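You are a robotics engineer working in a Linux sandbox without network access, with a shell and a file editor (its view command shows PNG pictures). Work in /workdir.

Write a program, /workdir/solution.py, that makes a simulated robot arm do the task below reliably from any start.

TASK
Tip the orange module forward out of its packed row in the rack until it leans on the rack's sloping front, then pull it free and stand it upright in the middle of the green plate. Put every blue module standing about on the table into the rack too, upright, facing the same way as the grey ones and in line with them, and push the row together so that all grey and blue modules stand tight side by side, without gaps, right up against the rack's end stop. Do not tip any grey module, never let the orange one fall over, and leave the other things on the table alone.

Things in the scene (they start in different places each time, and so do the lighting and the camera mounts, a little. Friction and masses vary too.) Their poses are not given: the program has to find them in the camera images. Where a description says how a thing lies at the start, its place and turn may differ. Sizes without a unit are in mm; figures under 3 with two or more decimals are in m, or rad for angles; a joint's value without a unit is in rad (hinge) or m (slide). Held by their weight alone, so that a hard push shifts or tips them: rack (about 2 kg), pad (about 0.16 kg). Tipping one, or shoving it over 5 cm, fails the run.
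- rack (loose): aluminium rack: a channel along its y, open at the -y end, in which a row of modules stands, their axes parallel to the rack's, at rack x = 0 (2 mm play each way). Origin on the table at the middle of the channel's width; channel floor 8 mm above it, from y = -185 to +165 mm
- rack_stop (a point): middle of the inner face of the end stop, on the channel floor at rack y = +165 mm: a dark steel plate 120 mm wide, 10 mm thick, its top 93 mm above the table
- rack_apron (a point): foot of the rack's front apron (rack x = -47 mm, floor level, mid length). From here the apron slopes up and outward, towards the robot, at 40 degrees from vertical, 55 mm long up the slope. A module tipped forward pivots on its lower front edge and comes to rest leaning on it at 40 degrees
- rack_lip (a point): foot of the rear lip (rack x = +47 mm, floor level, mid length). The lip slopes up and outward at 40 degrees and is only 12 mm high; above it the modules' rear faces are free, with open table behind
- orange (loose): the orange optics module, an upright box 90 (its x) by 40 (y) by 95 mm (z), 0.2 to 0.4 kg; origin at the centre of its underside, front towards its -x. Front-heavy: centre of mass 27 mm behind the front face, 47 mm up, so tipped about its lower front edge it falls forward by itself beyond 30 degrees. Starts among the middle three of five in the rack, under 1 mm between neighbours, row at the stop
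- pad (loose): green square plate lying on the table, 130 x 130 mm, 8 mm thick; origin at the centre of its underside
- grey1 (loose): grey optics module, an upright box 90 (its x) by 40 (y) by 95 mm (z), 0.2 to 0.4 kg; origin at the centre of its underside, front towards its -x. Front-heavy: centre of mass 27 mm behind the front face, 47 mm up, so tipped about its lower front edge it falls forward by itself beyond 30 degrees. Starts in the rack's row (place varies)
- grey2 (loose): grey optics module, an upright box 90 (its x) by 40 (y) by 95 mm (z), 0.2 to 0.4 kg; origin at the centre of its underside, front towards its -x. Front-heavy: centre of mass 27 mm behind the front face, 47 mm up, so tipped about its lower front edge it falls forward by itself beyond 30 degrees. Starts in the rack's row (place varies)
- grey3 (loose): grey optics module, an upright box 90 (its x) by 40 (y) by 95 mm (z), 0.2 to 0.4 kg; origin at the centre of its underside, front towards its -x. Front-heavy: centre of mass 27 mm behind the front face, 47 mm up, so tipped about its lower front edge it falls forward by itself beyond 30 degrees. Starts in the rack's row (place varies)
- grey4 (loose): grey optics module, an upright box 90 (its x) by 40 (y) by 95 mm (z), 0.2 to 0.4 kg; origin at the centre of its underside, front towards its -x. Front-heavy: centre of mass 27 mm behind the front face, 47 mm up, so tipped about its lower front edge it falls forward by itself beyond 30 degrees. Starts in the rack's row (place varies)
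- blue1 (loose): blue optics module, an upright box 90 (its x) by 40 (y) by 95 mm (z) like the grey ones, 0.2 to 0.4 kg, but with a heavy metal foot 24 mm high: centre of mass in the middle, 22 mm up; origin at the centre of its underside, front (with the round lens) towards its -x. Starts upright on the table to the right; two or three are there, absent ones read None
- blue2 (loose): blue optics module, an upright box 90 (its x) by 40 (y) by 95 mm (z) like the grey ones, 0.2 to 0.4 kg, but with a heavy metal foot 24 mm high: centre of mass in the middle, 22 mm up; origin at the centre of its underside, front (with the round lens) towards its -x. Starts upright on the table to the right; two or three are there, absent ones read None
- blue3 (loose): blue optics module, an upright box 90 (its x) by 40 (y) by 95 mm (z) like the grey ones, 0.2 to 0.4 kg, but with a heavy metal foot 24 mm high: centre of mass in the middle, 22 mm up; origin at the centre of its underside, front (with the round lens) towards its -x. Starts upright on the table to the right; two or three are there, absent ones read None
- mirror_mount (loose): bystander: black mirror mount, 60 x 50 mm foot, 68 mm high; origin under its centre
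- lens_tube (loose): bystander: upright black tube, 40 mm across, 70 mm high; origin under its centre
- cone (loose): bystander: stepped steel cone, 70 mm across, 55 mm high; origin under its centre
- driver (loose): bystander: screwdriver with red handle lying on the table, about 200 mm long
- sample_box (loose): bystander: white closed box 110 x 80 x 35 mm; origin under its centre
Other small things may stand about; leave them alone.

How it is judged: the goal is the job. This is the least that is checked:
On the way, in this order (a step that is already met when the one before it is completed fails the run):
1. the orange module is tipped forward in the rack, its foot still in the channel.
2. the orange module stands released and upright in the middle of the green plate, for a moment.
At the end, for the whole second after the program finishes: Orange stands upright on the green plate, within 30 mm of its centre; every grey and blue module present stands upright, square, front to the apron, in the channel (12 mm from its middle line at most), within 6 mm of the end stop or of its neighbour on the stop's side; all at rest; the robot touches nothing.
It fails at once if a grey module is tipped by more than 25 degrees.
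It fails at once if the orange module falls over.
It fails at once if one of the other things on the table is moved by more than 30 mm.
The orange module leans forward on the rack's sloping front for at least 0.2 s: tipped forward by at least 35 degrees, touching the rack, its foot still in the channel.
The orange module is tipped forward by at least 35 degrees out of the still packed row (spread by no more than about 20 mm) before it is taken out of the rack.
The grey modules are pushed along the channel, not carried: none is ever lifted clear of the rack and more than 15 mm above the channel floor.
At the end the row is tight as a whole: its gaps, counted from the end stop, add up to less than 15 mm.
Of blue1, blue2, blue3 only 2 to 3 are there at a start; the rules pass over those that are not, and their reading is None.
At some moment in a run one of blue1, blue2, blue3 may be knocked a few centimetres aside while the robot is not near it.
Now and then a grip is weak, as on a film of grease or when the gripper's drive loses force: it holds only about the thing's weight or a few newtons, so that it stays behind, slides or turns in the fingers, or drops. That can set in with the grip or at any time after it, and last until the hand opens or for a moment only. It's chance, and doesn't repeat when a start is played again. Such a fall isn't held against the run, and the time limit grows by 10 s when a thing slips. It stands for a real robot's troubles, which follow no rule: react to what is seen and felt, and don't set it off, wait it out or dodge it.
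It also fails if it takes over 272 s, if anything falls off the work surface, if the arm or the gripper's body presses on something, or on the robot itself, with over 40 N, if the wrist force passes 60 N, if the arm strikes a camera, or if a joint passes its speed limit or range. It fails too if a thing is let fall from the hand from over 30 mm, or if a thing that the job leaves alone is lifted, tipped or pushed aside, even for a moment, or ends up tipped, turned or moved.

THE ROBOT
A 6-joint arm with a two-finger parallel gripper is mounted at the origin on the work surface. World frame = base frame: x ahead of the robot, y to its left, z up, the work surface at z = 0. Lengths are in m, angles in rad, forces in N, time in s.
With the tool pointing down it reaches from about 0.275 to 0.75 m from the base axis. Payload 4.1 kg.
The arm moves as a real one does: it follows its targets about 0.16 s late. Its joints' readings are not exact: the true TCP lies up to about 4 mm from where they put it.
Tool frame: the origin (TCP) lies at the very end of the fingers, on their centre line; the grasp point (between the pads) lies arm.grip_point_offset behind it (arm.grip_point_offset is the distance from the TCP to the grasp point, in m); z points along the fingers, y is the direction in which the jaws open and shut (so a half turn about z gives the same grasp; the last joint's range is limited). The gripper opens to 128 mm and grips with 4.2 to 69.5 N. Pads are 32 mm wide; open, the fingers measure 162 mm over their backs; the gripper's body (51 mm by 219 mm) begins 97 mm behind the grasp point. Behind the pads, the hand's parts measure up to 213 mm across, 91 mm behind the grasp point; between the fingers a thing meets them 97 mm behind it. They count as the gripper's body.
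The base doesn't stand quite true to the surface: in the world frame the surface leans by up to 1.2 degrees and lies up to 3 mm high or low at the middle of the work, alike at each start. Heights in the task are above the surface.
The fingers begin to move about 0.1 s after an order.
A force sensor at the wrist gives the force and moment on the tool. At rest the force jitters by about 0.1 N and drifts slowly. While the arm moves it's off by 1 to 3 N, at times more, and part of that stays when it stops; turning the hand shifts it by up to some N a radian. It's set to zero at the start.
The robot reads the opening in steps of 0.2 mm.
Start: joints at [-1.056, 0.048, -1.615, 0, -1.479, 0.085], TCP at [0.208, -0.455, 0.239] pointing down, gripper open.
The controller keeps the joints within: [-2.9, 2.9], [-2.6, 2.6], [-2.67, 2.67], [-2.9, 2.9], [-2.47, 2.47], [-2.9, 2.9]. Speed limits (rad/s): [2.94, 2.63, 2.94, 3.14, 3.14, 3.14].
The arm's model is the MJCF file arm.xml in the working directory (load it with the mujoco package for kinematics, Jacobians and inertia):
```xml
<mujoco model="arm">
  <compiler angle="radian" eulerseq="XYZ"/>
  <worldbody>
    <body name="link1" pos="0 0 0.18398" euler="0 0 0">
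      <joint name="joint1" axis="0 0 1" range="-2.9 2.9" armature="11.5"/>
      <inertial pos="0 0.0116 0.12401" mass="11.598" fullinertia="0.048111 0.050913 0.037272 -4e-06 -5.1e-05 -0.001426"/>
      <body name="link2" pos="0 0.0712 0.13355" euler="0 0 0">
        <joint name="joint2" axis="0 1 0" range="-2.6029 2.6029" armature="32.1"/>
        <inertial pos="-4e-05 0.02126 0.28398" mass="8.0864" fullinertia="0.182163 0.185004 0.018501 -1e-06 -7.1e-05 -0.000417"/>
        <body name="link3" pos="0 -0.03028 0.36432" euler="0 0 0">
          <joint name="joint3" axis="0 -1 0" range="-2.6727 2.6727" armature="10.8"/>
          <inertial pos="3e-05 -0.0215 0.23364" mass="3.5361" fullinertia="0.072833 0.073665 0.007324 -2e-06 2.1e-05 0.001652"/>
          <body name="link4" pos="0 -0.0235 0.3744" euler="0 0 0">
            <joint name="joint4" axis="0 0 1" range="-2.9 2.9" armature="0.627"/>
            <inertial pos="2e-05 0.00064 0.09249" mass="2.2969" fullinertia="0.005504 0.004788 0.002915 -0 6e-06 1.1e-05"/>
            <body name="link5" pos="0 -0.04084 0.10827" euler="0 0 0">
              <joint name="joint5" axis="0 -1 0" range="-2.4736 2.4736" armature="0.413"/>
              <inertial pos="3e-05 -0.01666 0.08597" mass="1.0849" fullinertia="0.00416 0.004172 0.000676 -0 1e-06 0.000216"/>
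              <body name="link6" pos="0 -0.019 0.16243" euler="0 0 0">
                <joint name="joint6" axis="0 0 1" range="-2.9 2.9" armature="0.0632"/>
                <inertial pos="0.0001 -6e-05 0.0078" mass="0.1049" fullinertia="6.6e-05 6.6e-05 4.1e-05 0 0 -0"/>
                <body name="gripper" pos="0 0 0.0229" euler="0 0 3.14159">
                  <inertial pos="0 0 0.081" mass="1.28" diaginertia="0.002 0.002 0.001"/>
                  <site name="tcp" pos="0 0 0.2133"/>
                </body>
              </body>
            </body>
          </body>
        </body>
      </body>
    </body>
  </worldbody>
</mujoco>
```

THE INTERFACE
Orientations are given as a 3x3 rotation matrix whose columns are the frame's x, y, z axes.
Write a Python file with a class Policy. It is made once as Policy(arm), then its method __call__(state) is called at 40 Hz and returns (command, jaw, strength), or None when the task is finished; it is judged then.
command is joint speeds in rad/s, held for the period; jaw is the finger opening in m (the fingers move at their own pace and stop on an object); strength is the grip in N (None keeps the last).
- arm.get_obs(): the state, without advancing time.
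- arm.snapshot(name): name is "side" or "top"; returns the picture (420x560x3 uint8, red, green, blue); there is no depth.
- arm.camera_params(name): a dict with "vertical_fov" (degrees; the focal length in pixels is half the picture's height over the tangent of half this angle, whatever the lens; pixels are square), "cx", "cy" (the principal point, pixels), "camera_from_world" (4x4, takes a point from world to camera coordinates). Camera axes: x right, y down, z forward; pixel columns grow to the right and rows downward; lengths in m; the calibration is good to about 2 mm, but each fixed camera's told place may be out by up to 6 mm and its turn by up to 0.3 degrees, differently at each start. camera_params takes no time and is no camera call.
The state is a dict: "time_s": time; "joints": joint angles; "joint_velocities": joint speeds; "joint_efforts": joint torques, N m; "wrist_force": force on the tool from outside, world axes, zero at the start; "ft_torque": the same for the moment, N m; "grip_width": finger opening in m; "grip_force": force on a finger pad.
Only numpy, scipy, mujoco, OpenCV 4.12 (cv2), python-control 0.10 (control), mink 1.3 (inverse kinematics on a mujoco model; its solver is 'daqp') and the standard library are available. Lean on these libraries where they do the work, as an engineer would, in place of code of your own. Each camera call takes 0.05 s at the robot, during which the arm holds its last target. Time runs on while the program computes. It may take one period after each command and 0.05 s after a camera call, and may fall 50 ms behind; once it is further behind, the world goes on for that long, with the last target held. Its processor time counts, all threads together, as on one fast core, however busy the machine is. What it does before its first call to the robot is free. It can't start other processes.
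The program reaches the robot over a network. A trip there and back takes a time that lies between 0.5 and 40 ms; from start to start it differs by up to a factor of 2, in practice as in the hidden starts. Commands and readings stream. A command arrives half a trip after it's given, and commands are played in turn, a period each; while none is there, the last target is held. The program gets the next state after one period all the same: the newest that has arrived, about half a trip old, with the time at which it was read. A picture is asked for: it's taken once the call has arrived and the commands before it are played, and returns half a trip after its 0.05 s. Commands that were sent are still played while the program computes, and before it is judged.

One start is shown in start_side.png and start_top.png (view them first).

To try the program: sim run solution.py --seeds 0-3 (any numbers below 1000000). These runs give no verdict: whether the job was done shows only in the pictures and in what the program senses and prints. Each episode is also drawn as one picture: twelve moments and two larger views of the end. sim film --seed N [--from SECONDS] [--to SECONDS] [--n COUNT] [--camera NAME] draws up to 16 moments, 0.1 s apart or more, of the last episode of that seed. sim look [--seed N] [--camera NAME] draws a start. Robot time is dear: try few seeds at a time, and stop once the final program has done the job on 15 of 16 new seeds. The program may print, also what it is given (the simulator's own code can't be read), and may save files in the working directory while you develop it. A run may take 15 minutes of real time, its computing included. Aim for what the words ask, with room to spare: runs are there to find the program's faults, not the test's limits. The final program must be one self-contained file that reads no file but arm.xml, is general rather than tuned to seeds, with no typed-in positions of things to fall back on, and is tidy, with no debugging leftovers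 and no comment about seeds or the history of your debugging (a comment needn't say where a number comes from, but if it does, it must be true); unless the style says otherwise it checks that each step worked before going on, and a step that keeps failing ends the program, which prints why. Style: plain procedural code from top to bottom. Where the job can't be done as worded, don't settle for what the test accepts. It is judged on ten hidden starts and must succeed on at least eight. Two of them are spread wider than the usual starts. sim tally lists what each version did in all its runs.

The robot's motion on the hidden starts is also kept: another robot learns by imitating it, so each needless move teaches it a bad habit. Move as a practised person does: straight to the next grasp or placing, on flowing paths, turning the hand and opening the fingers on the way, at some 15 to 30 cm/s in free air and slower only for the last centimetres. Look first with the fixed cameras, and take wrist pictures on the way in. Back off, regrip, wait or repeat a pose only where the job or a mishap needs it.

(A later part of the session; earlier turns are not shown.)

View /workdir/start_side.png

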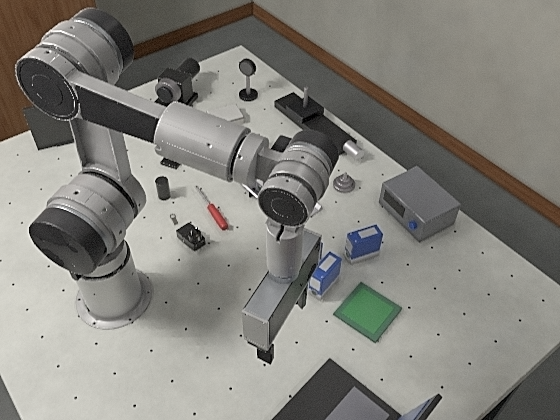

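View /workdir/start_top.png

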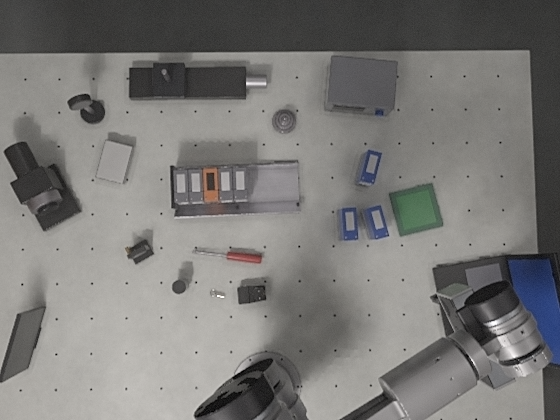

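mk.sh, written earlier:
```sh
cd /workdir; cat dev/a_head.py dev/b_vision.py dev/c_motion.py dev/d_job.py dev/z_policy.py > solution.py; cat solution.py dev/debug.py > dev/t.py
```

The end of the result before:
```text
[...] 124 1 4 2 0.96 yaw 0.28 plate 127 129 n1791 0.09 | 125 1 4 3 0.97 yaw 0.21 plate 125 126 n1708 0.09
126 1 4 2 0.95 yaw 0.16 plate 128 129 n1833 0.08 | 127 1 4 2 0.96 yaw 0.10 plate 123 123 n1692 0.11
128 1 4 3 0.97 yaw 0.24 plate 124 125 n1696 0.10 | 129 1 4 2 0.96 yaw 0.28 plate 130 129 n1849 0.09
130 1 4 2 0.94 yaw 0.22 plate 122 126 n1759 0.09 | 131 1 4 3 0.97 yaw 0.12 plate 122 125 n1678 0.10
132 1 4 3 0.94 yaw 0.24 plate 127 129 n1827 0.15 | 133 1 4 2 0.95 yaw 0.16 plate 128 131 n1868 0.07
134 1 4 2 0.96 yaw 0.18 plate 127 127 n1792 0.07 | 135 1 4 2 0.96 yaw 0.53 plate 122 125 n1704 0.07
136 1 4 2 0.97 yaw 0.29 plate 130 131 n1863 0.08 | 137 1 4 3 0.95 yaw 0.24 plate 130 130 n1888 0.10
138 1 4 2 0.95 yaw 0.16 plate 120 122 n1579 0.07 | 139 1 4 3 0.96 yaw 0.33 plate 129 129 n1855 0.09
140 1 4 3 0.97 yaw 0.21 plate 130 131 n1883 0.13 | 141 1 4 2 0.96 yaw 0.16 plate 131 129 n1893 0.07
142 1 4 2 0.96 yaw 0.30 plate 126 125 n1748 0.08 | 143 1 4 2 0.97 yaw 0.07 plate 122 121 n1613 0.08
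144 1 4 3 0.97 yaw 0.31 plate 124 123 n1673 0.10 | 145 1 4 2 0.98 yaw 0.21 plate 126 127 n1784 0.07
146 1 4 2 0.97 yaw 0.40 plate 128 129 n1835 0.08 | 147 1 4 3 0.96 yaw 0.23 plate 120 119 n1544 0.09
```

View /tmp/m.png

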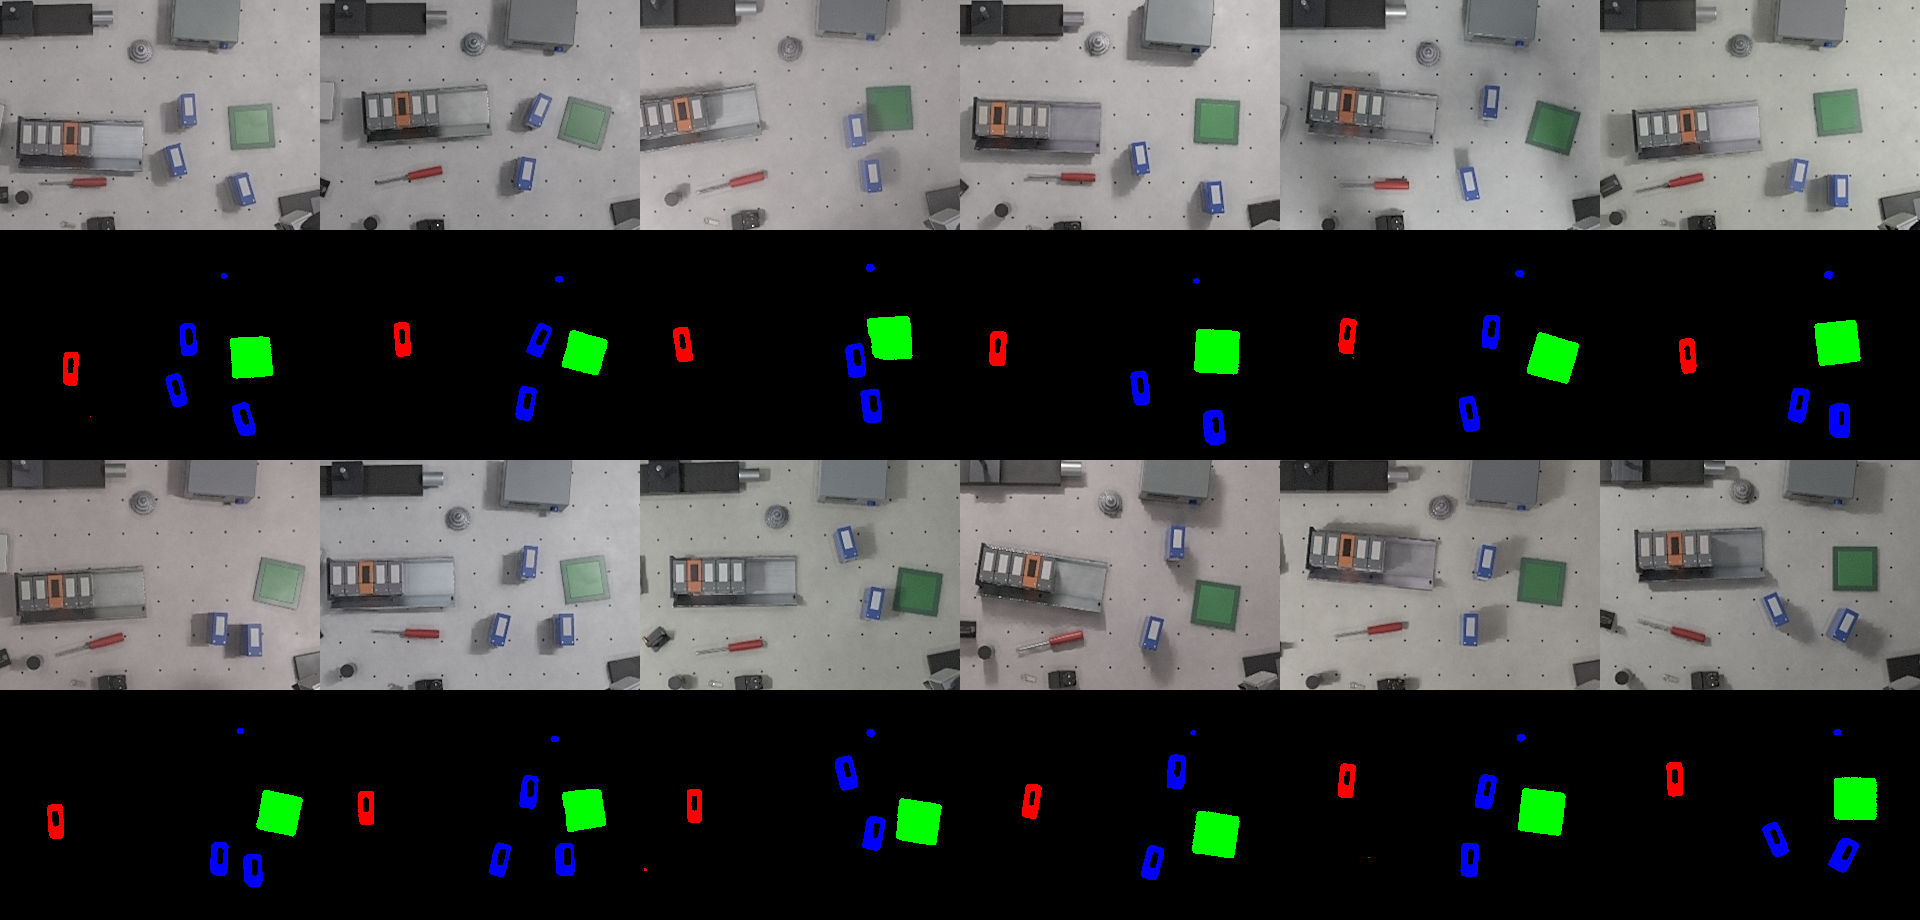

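```bash
cd /workdir; sed -i 's/0.0008, 0.018)/0.0008, 0.025)/' dev/b_vision.py; sh dev/mk.sh; cat > dev/reach.py <<'E'
import itertools
exec(open('solution.py').read())
np.set_printoptions(precision=2,suppress=True,linewidth=170)
q0=np.array([-1.056,0.048,-1.615,0,-1.479,0.085]); p,R=forward(q0); h0=np.array([*p,np.arctan2(R[1,0],R[0,0]),0])
for (rx,ry,ra,oy),pl in zip(itertools.product((.47,.66),(.02,.24),(-.25,.25),(.022,.104)),itertools.cycle([(.66,-.42),(.44,-.33),(.58,-.5)])):
    rack=np.array([rx,ry,ra]); sc=SimpleNamespace(rack=rack,orange=np.array([*to_table(rack,[0,oy]),ra]),plate=np.array(pl))
    free=orange_hand(sc,.128,0.); goal=plate_goal(sc,[-.024,0],.06,free[4])
    legs=[(tipping_hand(rack,.065,oy,.128,.56),FAST),(tipping_hand(rack,.06,oy,.075),.12),(tipping_hand(rack,-.02,oy,.15),.1)]+straddling_legs(sc)+[(orange_hand(sc,.042),.08),(free,.12),(with_z(goal,free[2]),FAST),(goal,.15),(with_z(goal,.135),.2),(np.array([.4,-.2,.135,1.57,0]),FAST)]
    q=q0;Q=[];e=0
    for h in trajectory(h0,legs): q=inverse(q,h);Q.append(q);e=max(e,np.linalg.norm(forward(q)[0]-h[:3]))
    Q=np.array(Q);print(rack,oy,pl,'err %.4f'%e,'q3',Q[:,2].min().round(2),Q[:,2].max().round(2),'|q|max',abs(Q).max(0)[3:],'q5min',abs(Q[:,4]).min().round(2),'v',(abs(np.diff(Q,axis=0)).max()/DT).round(2))
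E
python dev/reach.py; sed -n '/^def look/,$p' solution.py
```

```text
[ 0.47  0.02 -0.25] 0.022 (0.66, -0.42) err 0.0000 q3 -2.41 -0.85 |q|max [0.41 1.8  1.95] q5min 0.66 v 1.45
[ 0.47  0.02 -0.25] 0.104 (0.44, -0.33) err 0.0000 q3 -2.37 -1.4 |q|max [0.38 1.71 1.95] q5min 0.6 v 1.48
[0.47 0.02 0.25] 0.022 (0.58, -0.5) err 0.0000 q3 -2.41 -0.96 |q|max [0.52 1.77 1.95] q5min 0.87 v 1.17
[0.47 0.02 0.25] 0.104 (0.66, -0.42) err 0.0000 q3 -2.44 -0.88 |q|max [0.45 1.79 1.95] q5min 0.79 v 1.32
[ 0.47  0.24 -0.25] 0.022 (0.44, -0.33) err 0.0000 q3 -2.3 -1.39 |q|max [0.5  1.67 1.95] q5min 0.6 v 1.43
[ 0.47  0.24 -0.25] 0.104 (0.58, -0.5) err 0.0000 q3 -2.26 -0.8 |q|max [0.58 1.63 1.95] q5min 0.62 v 1.39
[0.47 0.24 0.25] 0.022 (0.66, -0.42) err 0.0000 q3 -2.41 -0.77 |q|max [0.32 1.7  1.95] q5min 0.65 v 1.51
[0.47 0.24 0.25] 0.104 (0.44, -0.33) err 0.0000 q3 -2.34 -1.32 |q|max [0.45 1.67 1.95] q5min 0.6 v 1.53
[ 0.66  0.02 -0.25] 0.022 (0.58, -0.5) err 0.0000 q3 -2.17 -0.78 |q|max [0.48 1.75 1.95] q5min 0.58 v 1.57
[ 0.66  0.02 -0.25] 0.104 (0.66, -0.42) err 0.0000 q3 -2.05 -0.67 |q|max [0.54 1.8  1.95] q5min 0.64 v 1.52
[0.66 0.02 0.25] 0.022 (0.44, -0.33) err 0.0000 q3 -2.16 -1.02 |q|max [0.48 1.7  1.95] q5min 0.56 v 1.32
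[0.66 0.02 0.25] 0.104 (0.58, -0.5) err 0.0000 q3 -2.23 -0.78 |q|max [0.44 1.7  1.95] q5min 0.52 v 1.32
[ 0.66  0.24 -0.25] 0.022 (0.66, -0.42) err 0.0000 q3 -2.03 -0.67 |q|max [0.59 1.8  1.95] q5min 0.62 v 1.45
[ 0.66  0.24 -0.25] 0.104 (0.44, -0.33) err 0.0000 q3 -2.03 -0.33 |q|max [0.57 1.91 1.95] q5min 0.66 v 2.0
[0.66 0.24 0.25] 0.022 (0.58, -0.5) err 0.0000 q3 -2.1 -0.74 |q|max [0.31 1.8  1.95] q5min 0.52 v 1.62
[0.66 0.24 0.25] 0.104 (0.66, -0.42) err 0.0000 q3 -2.08 -0.63 |q|max [0.4  1.84 1.95] q5min 0.56 v 1.72
def look(robot, name):
    """Take a picture, noting where the hand is in it."""
    before = robot.state
    view = make_view(robot.arm.snapshot(name), robot.arm.camera_params(name), robot.shift[name])
    robot.state = robot.arm.get_obs()
    view.name, view.opening = name, robot.state["grip_width"]
    view.joints = (before["joints"] + robot.state["joints"]) / 2
    for outline in hand_outlines(view, *forward(view.joints), view.opening):
        cv2.fillConvexPoly(view.hidden, np.round(outline).astype(np.int32), 1)
    view.hidden = cv2.dilate(view.hidden, np.ones((5, 5)))
    robot.views[name] = view
    return view


# ---------------------------------------------------------------- motion

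def hand_at(pose, local, z, yaw=0.0, tilt=0.0):
    """The hand pose at a place given in a thing's frame."""
    return np.array([*to_table(pose, local), z, pose[2] + yaw, tilt])


def with_z(hand, z):
    return np.array([hand[0], hand[1], z, hand[3], hand[4]])


def trajectory(start, legs, blend=0.45):
    """Hand poses, one a period, along legs of (pose, speed); corners and ends are rounded over blend seconds."""
    poses, times = [start], [0.0]
    for pose, speed in legs:
        change = np.abs(pose - poses[-1])
        times.append(times[-1] + max(np.linalg.norm(change[:3]) / speed, change[3] / 1.3, change[4] / 0.7, 1e-3))
        poses.append(pose)
    window = np.hanning(round(blend / DT) + 2)[1:-1]
    ticks = np.arange(2 - len(window), np.ceil(times[-1] / DT) + len(window)) * DT
    return np.stack([np.convolve(np.interp(ticks, times, column), window / window.sum(), "valid")
                     for column in np.transpose(poses)], 1)


def follow(robot, path, until=lambda: False):
    """Go along a trajectory. Stops early, and returns True, as soon as until() holds."""
    for hand in path:
        if until():
            return True
        robot.hand_step, robot.hand = hand - robot.hand, hand
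        yield inverse(robot.q, hand)
    return False


def move(robot, legs, blend=0.45):
    yield from follow(robot, trajectory(robot.hand, legs, blend))


def move_guarded(robot, legs, blend):
    """Move, but on meeting something firm go back up and return False."""
    level = robot.forces[-1]
    if (yield from follow(robot, trajectory(robot.hand, legs, blend),
                          lambda: np.linalg.norm(robot.forces[-1] - level) > 15)):
        robot.hand = np.array([*tcp(robot), *robot.hand[3:]])
        yield from move(robot, [(with_z(robot.hand, CLEAR_Z + 0.02), 0.2)], 0.2)
        return False
    return True


def brake(robot):
    yield from follow(robot, robot.hand + np.outer(np.cumsum(np.linspace(0.85, 0, 7)), robot.hand_step))


def pause(robot, seconds):
    for _ in range(round(seconds / DT)):
        yield robot.q


def tcp(robot):
    return forward(robot.state["joints"])[0]


def force_rise(robot):
    """The wrist force less its level over the last half second, which leaves out the sensor's offsets."""
    return robot.forces[-1] - np.median(list(robot.forces)[:-3], axis=0)


def holding(robot, size):
    return abs(robot.state["grip_width"] - size) < 0.005


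def set_fingers(robot, opening):
    """Send the order at once, so that the fingers move while pictures are taken."""
    robot.jaw, robot.strength = opening, FIRM if opening == 0 else robot.strength
    yield robot.q


def await_grip(robot, size):
    """Wait for the closing fingers to stop; True if they then hold something of the given size."""
    widths = deque(maxlen=3)
    for _ in range(round(1.2 / DT)):
        widths.append(robot.state["grip_width"])
        if len(widths) == 3 and np.ptp(widths) < 0.0005 and robot.state["grip_force"] > 0.6 * robot.strength:
            break
        if widths[-1] < size - 0.01:
            break
        yield robot.q
    return holding(robot, size)


def await_release(robot):
    for _ in range(round(1.0 / DT)):
        if robot.state["grip_width"] > robot.jaw - 0.008:
            return
        yield robot.q
    raise Failure("the fingers do not open")


def rise(robot, z=CLEAR_Z):
    """The leg that lifts the fingers clear of the modules, if they are not so already."""
    return [(with_z(robot.hand, z), 0.2)] if robot.hand[2] < z - 0.008 else []


def carry(robot, path, size):
    """Take the held module along a trajectory. False if it is lost."""
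    if (yield from follow(robot, path, lambda: not holding(robot, size))):
        yield from brake(robot)
        return False
    return True


def carry_and_set_down(robot, legs, goal, size):
    """Carry along the legs, then lower the module until it is felt to stand, near the hand pose goal."""
    legs = legs + [(with_z(goal, goal[2] + 0.008), 0.15), (with_z(goal, goal[2] - 0.005), 0.025)]
    path = trajectory(robot.hand, legs, 0.5)
    landing = np.flatnonzero(path[:, 2] > goal[2] + 0.045).max(initial=0)
    if not (yield from carry(robot, path[:landing], size)):
        return False
    robot.strength = GENTLE
    yield from follow(robot, path[landing:], lambda: not holding(robot, size)
                      or (tcp(robot)[2] < goal[2] + 0.006 and force_rise(robot)[2] > 3))
    return holding(robot, size)


def stand_clear(robot, point, swing):
    """Swing the arm left of a point (right if swing is negative), so that the top camera sees what is there."""
    radius = np.linalg.norm(point)
    bearing = max(np.arctan2(point[1], point[0]) + swing / radius, -1.15)
    aside = np.clip(radius - 0.06, 0.36, 0.52) * turn(bearing)[:, 0]
    yaw = np.clip(robot.hand[3], bearing - 2.5, bearing + 2.5)
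    yield from move(robot, rise(robot, 0.16) + [(np.array([*aside, max(0.16, robot.hand[2]), yaw, 0]), FAST)])
    yield from pause(robot, 0.3)


# ---------------------------------------------------------------- keeping track of the scene

def survey(robot):
    """Find the rack and the modules while the arm is still out of the way."""
    view = look(robot, "top")
    oranges = find_coloured(view, "orange", ROW_TOP)
    if len(oranges) != 1:
        raise Failure(f"saw {len(oranges)} orange modules")
    greys = find_row(view, oranges[0], 0.135, -0.135)
    if len(greys) != GREYS:
        raise Failure(f"saw {len(greys)} grey modules beside the orange one")
    rack = rack_under(greys + oranges)
    return SimpleNamespace(rack=rack, orange=oranges[0], last_grey_y=to_local(rack, greys[-1][:2])[1],
                           blues=find_coloured(view, "blue", HEIGHT), plate=find_plate(view))


def match_top_camera_to_hand(robot, scene):
    """Remove the top camera's and the joints' errors, by seeing the fingertips where the joints say they are."""
    shift = fingertip_shift(look(robot, "top"))
    if shift is None:
        return False
    robot.shift["top"] = robot.shift["top"] + shift
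    for place in [scene.rack, scene.orange, scene.plate, *scene.blues]:
        place[:2] += shift
    return True


def survey_table(robot, scene):
    """With the arm at the rack, see the plate and the blue modules afresh, and match the side camera to the top one."""
    top, side = look(robot, "top"), look(robot, "side")
    scene.plate = find_plate(top)
    scene.blues = max(find_coloured(top, "blue", HEIGHT), scene.blues, key=len)
    if len(scene.blues) not in (2, 3):
        raise Failure(f"saw {len(scene.blues)} blue modules")
    offsets = [blue[:2] - pose[:2] for pose in find_coloured(side, "blue", HEIGHT) for blue in scene.blues
               if np.linalg.norm(blue[:2] - pose[:2]) < 0.03 and abs(wrap(blue[2] - pose[2])) < 0.2]
    if offsets:
        robot.shift["side"] = robot.shift["side"] + np.median(offsets, axis=0)


def stands_on_rack(scene, pose):
    x, y = to_local(scene.rack, pose[:2])
    return abs(x) < 0.03 and OPEN_Y < y < STOP_Y


def in_channel(scene, pose):
    x, y = to_local(scene.rack, pose[:2])
    return abs(x) < 0.007 and OPEN_Y + 0.01 < y < STOP_Y and abs(wrap(pose[2] - scene.rack[2])) < 0.12


def blues_in_channel(scene):
    """From the stop on."""
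    inside = [blue for blue in scene.blues if in_channel(scene, blue)]
    return sorted(inside, key=lambda blue: -to_local(scene.rack, blue[:2])[1])


def base_height(scene, pose):
    on_plate = np.linalg.norm(pose[:2] - scene.plate) < 0.06
    return FLOOR if on_plate or stands_on_rack(scene, pose) else 0.0


def track_blues(scene, view):
    """Bring the blue modules' poses up to date from a picture. Returns those that it shows.

    The side camera is the less exact one: it only corrects clear moves, and may not turn a module about.
    """
    tolerance, most_turn = (0.0, np.pi) if view.name == "top" else (0.005, 1.0)
    shown, missing = [], []
    for blue in scene.blues:
        pose, match = fit_top(view, blue, base_height(scene, blue) + HEIGHT)
        off = np.linalg.norm(pose[:2] - blue[:2]) + 0.03 * abs(pose[2] - blue[2])
        (shown if match > FAIR and off < 0.008 else missing).append(blue)
        if match > GOOD and tolerance < off < 0.008:
            blue[:] = pose
    for pose in find_coloured(view, "blue", HEIGHT) if missing else []:
        if missing and all(np.linalg.norm(pose[:2] - blue[:2]) > 0.03 for blue in shown):
            nearest = np.argmin([np.linalg.norm(pose[:2] - blue[:2]) for blue in missing])
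            pose, match = fit_top(view, pose, base_height(scene, pose) + HEIGHT)
            if match > (FAIR if view.name == "top" else GOOD) and abs(wrap(pose[2] - missing[nearest][2])) <= most_turn:
                missing[nearest][:] = pose
                shown.append(missing.pop(nearest))
    return shown


def track_rack(scene, view):
    """Follow the rack if it has been shifted. Returns the modules seen in it, from the stop on."""
    row = find_row(view, scene.rack, STOP_Y + 0.01, OPEN_Y + 0.01)
    if len(row) >= GREYS:
        places = to_local(scene.rack, np.array(row)[:GREYS, :2])
        slid = places[0, 1] + WIDTH / 2 - STOP_Y
        if abs(slid) < 0.025:
            scene.rack[:2] = to_table(scene.rack, [0, slid])
            if np.abs(places[:, 0]).max() > 0.004:
                scene.rack[:] = rack_under(row[:GREYS])
            scene.last_grey_y = to_local(scene.rack, row[GREYS - 1][:2])[1]
            if len(row) == GREYS + len(blues_in_channel(scene)):
                for blue, pose in zip(blues_in_channel(scene), row[GREYS:]):
                    blue[:] = pose
    return row


# ---------------------------------------------------------------- the orange module

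def tipping_hand(rack, x, y, z, tilt=np.radians(20)):
    """The hand pose that puts the left finger's lowest corner at a place in the rack's frame.

    The hand is turned so that the other finger trails behind and misses the grey modules.
    """
    hand = hand_at(rack, [x, y], z, np.radians(25), tilt)
    hand[:3] -= hand_rotation(*hand[3:]) @ [-PAD_HALF, -(NARROW / 2 + FINGER), 0]
    return hand


def orange_hand(scene, lift=0.0, lean=LEAN):
    """The hand pose that holds the orange module in its slot, leaning by an angle, its front edge lifted so much."""
    y = to_local(scene.rack, scene.orange[:2])[1] - 0.0005
    x, z = PIVOT + [0, lift] + turn(lean) @ ORANGE_GRIP
    tilt = np.interp(np.linalg.norm(scene.orange[:2]), [0.42, 0.52, 0.62], np.radians([10, 22, 28]))
    return hand_at(scene.rack, [x, y], z, tilt=tilt + lean - LEAN)


def straddling_legs(scene):
    """The way in along the fingers, to either side of the leaning module."""
    grasp = orange_hand(scene)
    direction = hand_rotation(*grasp[3:])[:, 2]
    return [(grasp - [*direction * 0.08 / -direction[2], 0, 0], 0.17), (grasp, 0.13)]


def tip_orange(robot, scene):
    """Hook a finger behind the orange module, tip it past its balance, and go on to straddle it."""
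    robot.jaw = NARROW
    for aside in (0.0, -0.05, 0.05):
        y = to_local(scene.rack, scene.orange[:2])[1] + 0.002
        behind = tipping_hand(scene.rack, 0.065, y + aside, 0.128, np.radians(32))
        yield from move(robot, rise(robot) + [(behind, FAST)], 0.6)
        yield from pause(robot, 0.15)
        if match_top_camera_to_hand(robot, scene):
            break
    else:
        raise Failure("the top camera does not show the fingertips")
    legs = [(tipping_hand(scene.rack, 0.065, y, 0.125, np.radians(32)), 0.15)] if aside else []
    legs.append((tipping_hand(scene.rack, 0.060, y, ROW_TOP - 0.028), 0.12))
    for angle in np.radians(np.arange(0, 36, 5)):
        # At first the finger's slanting flank does the pushing, so its tip stays a little behind the rear face.
        standoff = np.interp(angle, [0, 0.35], [0.007, 0.002])
        x, z = PIVOT + turn(angle) @ [LENGTH + standoff, HEIGHT - 0.020 + 0.01 * angle]
        legs.append((tipping_hand(scene.rack, x, y, z), 0.05 if angle < 0.1 else 0.08))
    legs.append((tipping_hand(scene.rack, x - 0.005, y, z + 0.026), 0.1))
    return (yield from move_guarded(robot, legs + straddling_legs(scene), 0.35))


def plate_goal(scene, local, height, tilt):
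    """The hand pose that stands a module held at (local, height) on the plate, turned to spare the arm's reach."""
    yaw = np.arctan2(scene.plate[1], scene.plate[0]) + 1.9
    return hand_at(np.array([*scene.plate, yaw]), local, FLOOR + height, tilt=tilt)


def pull_orange_to_plate(robot, scene):
    """Grip the leaning module, draw it out of the row, turning it upright on the way, and set it on the plate."""
< truncated lines 324-358 >
...(np.median(local[:, 1]) - slot) < 0.01 and abs(np.percentile(local[:, 0], 2) + 0.104) < 0.015:
            return True
    return False


def find_orange_again(robot, scene, near):
    """After a mishap, say how the orange module is now: in the row, leaning, or standing free."""
    yield from set_fingers(robot, NARROW)
    yield from await_release(robot)
    for swing in SWINGS:
        yield from stand_clear(robot, near, swing)
        view = look(robot, "top")
        for pose in find_coloured(view, "orange", ROW_TOP):
            scene.orange = fit_top(view, pose, base_height(scene, pose) + HEIGHT, dark=True)[0]
            among_greys = to_local(scene.rack, pose[:2])[1] > scene.last_grey_y
            return "in the row" if in_channel(scene, pose) and among_greys else "standing"
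        if orange_leans(scene, view):
            return "leaning"
    raise Failure("the orange module is neither upright nor leaning in its place")


def move_orange(robot, scene, status):
    for _ in range(TRIES):
        if status == "standing":
            done = yield from lift_orange_to_plate(robot, scene)
        elif status == "leaning":
            legs = straddling_legs(scene)
            legs.insert(0, (with_z(legs[0][0], robot.hand[2]), FAST))
            done = (yield from move_guarded(robot, legs, 0.45)) and (yield from pull_orange_to_plate(robot, scene))
        else:
            done = (yield from tip_orange(robot, scene)) and (yield from pull_orange_to_plate(robot, scene))
        if done:
            yield from set_fingers(robot, NARROW - 0.008)
            yield from await_release(robot)
            scene.orange = np.array([*scene.plate, robot.hand[3]])
            return
        print("The orange module did not come along; looking for it.")
        status = yield from find_orange_again(robot, scene, tcp(robot)[:2])
    raise Failure("the orange module keeps getting away")


# ---------------------------------------------------------------- the blue modules

def choose_hand_turn(robot, grasp, goal):
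    """Of the equal half turns of the hand, give both poses the one that the last joint reaches with least turning."""
    change = wrap(goal[3] - grasp[3])
    bearings = np.array([np.arctan2(hand[1], hand[0]) for hand in (grasp, goal)])
    options = [np.array([0, turned]) + wrap(grasp[3]) + half * np.pi
               for half in range(-2, 3) for turned in (change, change - np.copysign(2 * np.pi, change))]
    grasp[3], goal[3] = min((yaws for yaws in options if np.abs(yaws - bearings).max() < 2.8),
                            key=lambda yaws: abs(yaws[0] - robot.hand[3]) + abs(yaws[1] - yaws[0]))


def tight_y(count):
    """Where in the rack the last of so many modules stands when there are no gaps."""
    return STOP_Y - (count - 0.5) * WIDTH


def plan_blue(robot, scene, blue):
    """How to grip a blue module and bring it over its place in the channel.

    It is gripped by its front and rear, which leaves its side free to push the row. Only where
    there is no room for that is it gripped by its sides. Then, or if it has come to stand askew
    on the rack's edge, it is just stood in the channel, to be pushed home afterwards.
    """
    ahead = [pose for pose in blues_in_channel(scene) if pose is not blue]
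    about = [pose for pose in scene.blues if pose is not blue and not in_channel(scene, pose)]
    obstacles = [(*pose, LENGTH, WIDTH) for pose in [scene.orange, *about]]
    by_ends = not any(overlap((*blue, WIDE + 2 * FINGER + 0.008, WIDTH), other) for other in obstacles)
    by_sides = not any(overlap((*blue, WIDTH, NARROW + 2 * FINGER), other) for other in obstacles)
    size, opening, yaw = (LENGTH, WIDE, np.pi / 2) if by_ends else (WIDTH, NARROW - 0.008, 0.0)
    outline = (*to_table(scene.rack, [-0.005, -0.01]), scene.rack[2], 0.13, 0.36)
    pushes = by_ends and (in_channel(scene, blue) or not overlap((*blue, LENGTH, WIDTH), outline))
    offset = -0.002 if by_ends else 0.0         # keeps the fingers behind the face that pushes
    row_end = min([scene.last_grey_y] + [to_local(scene.rack, pose[:2])[1] for pose in ahead])
    entry = row_end - WIDTH - (0.012 if pushes else 0.034)
    apron = (*to_table(scene.rack, [-0.08, -0.01]), scene.rack[2], 0.02, 0.36)
    beside_apron = overlap((*blue, WIDE + 2 * FINGER, NARROW + 2 * FINGER), apron) and not in_channel(scene, blue)
    height = GRIP_HEIGHT + 0.008 * beside_apron
    grasp = hand_at(blue, [-UPRIGHT_TRIM, offset], base_height(scene, blue) + height, yaw)
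    goal = hand_at(scene.rack, [-UPRIGHT_TRIM, entry + offset], FLOOR + height, yaw)
    choose_hand_turn(robot, grasp, goal)

    # Low and through the channel's open end, so that a module which slips out has flat ground just below it.
    mouth = np.array([*to_table(scene.rack, [0, min(OPEN_Y - 0.04, entry)]), *goal[2:]])
    route = [grasp, goal] if stands_on_rack(scene, blue) else [grasp, mouth, goal]
    passing = np.concatenate([np.linspace(a, b, 20) for a, b in zip(route, route[1:])])
    blocked = any(overlap((*hand[:2], hand[3] - yaw, LENGTH + 2 * FINGER + 0.012, WIDTH + 0.02), other)
                  for hand in passing for other in obstacles)
    z = height + (ROW_TOP + 0.025 if blocked else 0.06)
    cost = np.linalg.norm(grasp[:2] - mouth[:2]) + blocked + (0 if by_ends else 2 if by_sides else np.inf)
    return SimpleNamespace(
        blue=blue, pushes=pushes, size=size, opening=opening, grasp=grasp, goal=goal, cost=cost,
        legs=[(with_z(hand, z), speed) for hand, speed in zip(route, (0.15, 0.25, 0.2))],
        row=ahead + [blue], tight=tight_y(GREYS + len(ahead) + 1) + offset)


def next_blue(robot, scene):
    """The plan for the blue module to deal with next, or None when all stand tight in the row."""
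    inside = blues_in_channel(scene)
    candidates = [blue for blue in scene.blues if not in_channel(scene, blue)]
    if inside:
        last_y = to_local(scene.rack, inside[-1][:2])[1]
        no_pusher_fits = not candidates or last_y < OPEN_Y + 2 * WIDTH
        if no_pusher_fits and last_y < tight_y(GREYS + len(inside)) - 0.004:
            candidates = inside[-1:]
    plan = min((plan_blue(robot, scene, blue) for blue in candidates), key=lambda p: p.cost, default=None)
    if plan and plan.cost == np.inf:
        raise Failure("there is no room for the fingers around any blue module")
    return plan


def watching_hand(robot, scene, plan):
    """A pose over a blue module, shifted sideways if a finger would hide its top from the side camera."""
    view = robot.views["side"]
    label = np.mgrid[-0.03:0.04:8j, -0.016:0.016:3j].reshape(2, -1).T
    pixels = project(view, at_height(to_table(plan.blue, label), HEIGHT))

    def drawback(hand):
        outlines = hand_outlines(view, hand[:3], hand_rotation(*hand[3:]), plan.opening)
        hidden = [any(cv2.pointPolygonTest(outline, tuple(pixel), True) > -3 for outline in outlines)
                  for pixel in pixels]
        way = np.linalg.norm(hand[:2] - robot.hand[:2]) + 1.5 * np.linalg.norm(hand[:2] - plan.grasp[:2])
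        return max(np.mean(hidden), 0.2) + way

    return min((np.array([*to_table(plan.blue, [0, aside]), CLEAR_Z, *plan.grasp[3:]])
                for aside in np.arange(-0.045, 0.05, 0.015)), key=drawback)


def carry_and_push(robot, scene, plan):
    """Lower the held module into the channel and slide it on until the row is felt to be up against the stop."""
    across, along = at_height(turn(scene.rack[2]).T, 0.0)
    glide_z = tcp(robot)[2] - base_height(scene, plan.blue) + FLOOR + 0.002
    if in_channel(scene, plan.blue):
        legs = [(with_z(robot.hand, glide_z), 0.05)]
    else:
        legs = plan.legs + [(with_z(plan.goal, glide_z + 0.012), 0.15), (with_z(plan.goal, glide_z), 0.06)]
    start, tight = legs[-1][0], plan.tight
    here = to_local(scene.rack, start[:2])[1]
    legs += [(start + [*along * (y - here), 0, 0], speed)
             for y, speed in ((tight - 0.006, 0.06), (tight + 0.007, 0.012)) if y > here]
    path = trajectory(robot.hand, legs, 0.5)
    landing = np.flatnonzero(path[:, 2] > glide_z + 0.045).max(initial=0)
    if not (yield from carry(robot, path[:landing], LENGTH)):
        return False

    level, given, step = np.median(robot.forces, axis=0), np.zeros(3), landing
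    for _ in range(len(path) + round(2.0 / DT)):
        load, position = robot.forces[-1] - level, tcp(robot)
        near = to_local(scene.rack, position[:2])[1] > tight - 0.005
        at_stop = near and load[2] < 8 and force_rise(robot) @ along < -2.5
        if at_stop or step == len(path) or load @ along < -20 or not holding(robot, LENGTH):
            break
        # A module that has slid down in the fingers lands early; the gentle grip lets it slide back up.
        gliding = position[2] < glide_z + given[2] + 0.0025 and load[2] < 8
        robot.strength = FIRM if gliding else GENTLE
        # Give way to the floor, the lip and the apron rather than drag the rack.
        for axis, slack in ((across, 1.5), (np.array([0, 0, 1.0]), 3.0)):
            excess = load @ axis - np.clip(load @ axis, -slack, slack)
            given += axis * np.clip(excess * 0.0007, -0.008, 0.008) * DT
        yield from follow(robot, [path[step] + [*given, 0, 0]])
        if load[2] < 8 or path[step, 2] > glide_z + 0.002:
            step += 1
    overrun = (robot.hand[:3] - tcp(robot)) @ along
    yield from follow(robot, [robot.hand - [*along * overrun, 0, 0] - [0, 0, 0.002, 0, 0]])
    return holding(robot, LENGTH)


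def approach_blue(robot, scene, plan):
    """Go over a blue module and see with the side camera whether it is still there."""
    path = trajectory(robot.hand, rise(robot) + [(watching_hand(robot, scene, plan), FAST)])
    clear = np.argmax(path[:, 2] > ROW_TOP + 0.02)
    yield from follow(robot, path[:clear])
    robot.jaw = plan.opening
    yield from follow(robot, path[clear:])
    return any(blue is plan.blue for blue in track_blues(scene, look(robot, "side")))


def find_blue_again(robot, scene, blue):
    near = blue[:2].copy()
    for swing in SWINGS:
        yield from stand_clear(robot, near, swing)
        view = look(robot, "top")
        if any(pose is blue for pose in track_blues(scene, view)):
            track_rack(scene, view)
            return
    raise Failure("a blue module is no longer to be seen standing upright")


def seat_blue(robot, scene, plan):
    """Grip a blue module, bring it into the row and let go. False if it gets away."""
    blue, size, robot.jaw = plan.blue, plan.size, plan.opening
    far = np.linalg.norm(plan.grasp[:2] - robot.hand[:2]) > 0.06
    over = with_z(plan.grasp, CLEAR_Z if far else plan.grasp[2] + 0.068)
    if not (yield from move_guarded(robot, [(over, FAST if far else 0.16), (plan.grasp, 0.16)], 0.4)):
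        return False
    yield from set_fingers(robot, 0.0)
    track_rack(scene, look(robot, "top"))
    plan = plan_blue(robot, scene, blue)
    held = (yield from await_grip(robot, size)) and size == plan.size
    if held and plan.pushes:
        held = yield from carry_and_push(robot, scene, plan)
    elif held:
        held = yield from carry_and_set_down(robot, plan.legs, plan.goal, size)
    yield from set_fingers(robot, plan.opening)
    if held and plan.pushes:
        for count, pose in enumerate(plan.row, GREYS + 1):
            pose[:] = *to_table(scene.rack, [0, tight_y(count)]), scene.rack[2]
    elif held or np.linalg.norm(tcp(robot)[:2] - blue[:2]) > 0.06:
        blue[:] = *tcp(robot)[:2], wrap(blue[2] + robot.hand[3] - plan.grasp[3])
    if held and len(blues_in_channel(scene)) < len(scene.blues):
        track_blues(scene, look(robot, "top"))
    yield from await_release(robot)
    return held


def fill_row(robot, scene):
    """Deal with one blue module after another until, as far as is known, all stand tight in the row."""
    plan = next_blue(robot, scene)
    for _ in range(TRIES * len(scene.blues)):
        if plan is None:
            return
        if not (yield from approach_blue(robot, scene, plan)):
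            print("A blue module is not where it was; looking for it.")
            yield from find_blue_again(robot, scene, plan.blue)
        plan = plan_blue(robot, scene, plan.blue)
        if plan.cost == np.inf or (yield from seat_blue(robot, scene, plan)):
            plan = next_blue(robot, scene)
        else:
            print("A blue module got away; gripping it again.")
            plan = plan_blue(robot, scene, plan.blue)
    raise Failure("the blue modules keep getting away")


# ---------------------------------------------------------------- the job

def job(robot):
    position, rotation = forward(robot.q)
    robot.hand = np.array([*position, np.arctan2(rotation[1, 0], rotation[0, 0]), 0])
    scene = survey(robot)
    yield from move_orange(robot, scene, "in the row")

    for attempt in range(TRIES):
        yield from fill_row(robot, scene)

        yield from stand_clear(robot, blues_in_channel(scene)[-1][:2], SWINGS[0] - 0.04 * attempt)
        view = look(robot, "top")
        track_blues(scene, view)
        row = track_rack(scene, view)
        if len(row) != GREYS + len(scene.blues) or next_blue(robot, scene):
            print("The row is not yet whole and tight.")
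            continue
        oranges = find_coloured(view, "orange", ROW_TOP) or find_coloured(look(robot, "side"), "orange", ROW_TOP)
        if oranges and np.linalg.norm(oranges[0][:2] - scene.plate) < 0.02:
            gaps = -np.diff(to_local(scene.rack, np.array(row)[:, :2])[:, 1]) - WIDTH
            print(f"Done: {len(row)} modules in the row, widest gap {1000 * gaps.max():.1f} mm.")
            return
        status = yield from find_orange_again(robot, scene, scene.plate)
        if np.linalg.norm(scene.orange[:2] - scene.plate) > 0.02:
            yield from move_orange(robot, scene, status)
    raise Failure("the last look keeps showing that the job is not done")


class Policy:
    def __init__(self, arm):
        self.robot = SimpleNamespace(arm=arm, state=None, q=None, hand=None, hand_step=np.zeros(5),
                                     jaw=NARROW, strength=FIRM, forces=deque([np.zeros(3)] * 22, 22),
                                     shift={"top": np.zeros(2), "side": np.zeros(2)}, views={})
        self.steps = job(self.robot)

    def __call__(self, state):
        robot = self.robot
        robot.state = state
        robot.forces.append(np.asarray(state["wrist_force"]))
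        if robot.q is None:
            robot.q = np.array(state["joints"], float)
        try:
            target = next(self.steps)
        except StopIteration:
            return None
        except Failure as reason:
            print("Stopped:", reason)
            return None
        speed = (np.clip(target, *JOINT_RANGE) - robot.q) / DT
        speed /= max(1.0, np.abs(speed).max() / TOP_JOINT_SPEED)
        robot.q = robot.q + speed * DT
        return speed, robot.jaw, robot.strength
```

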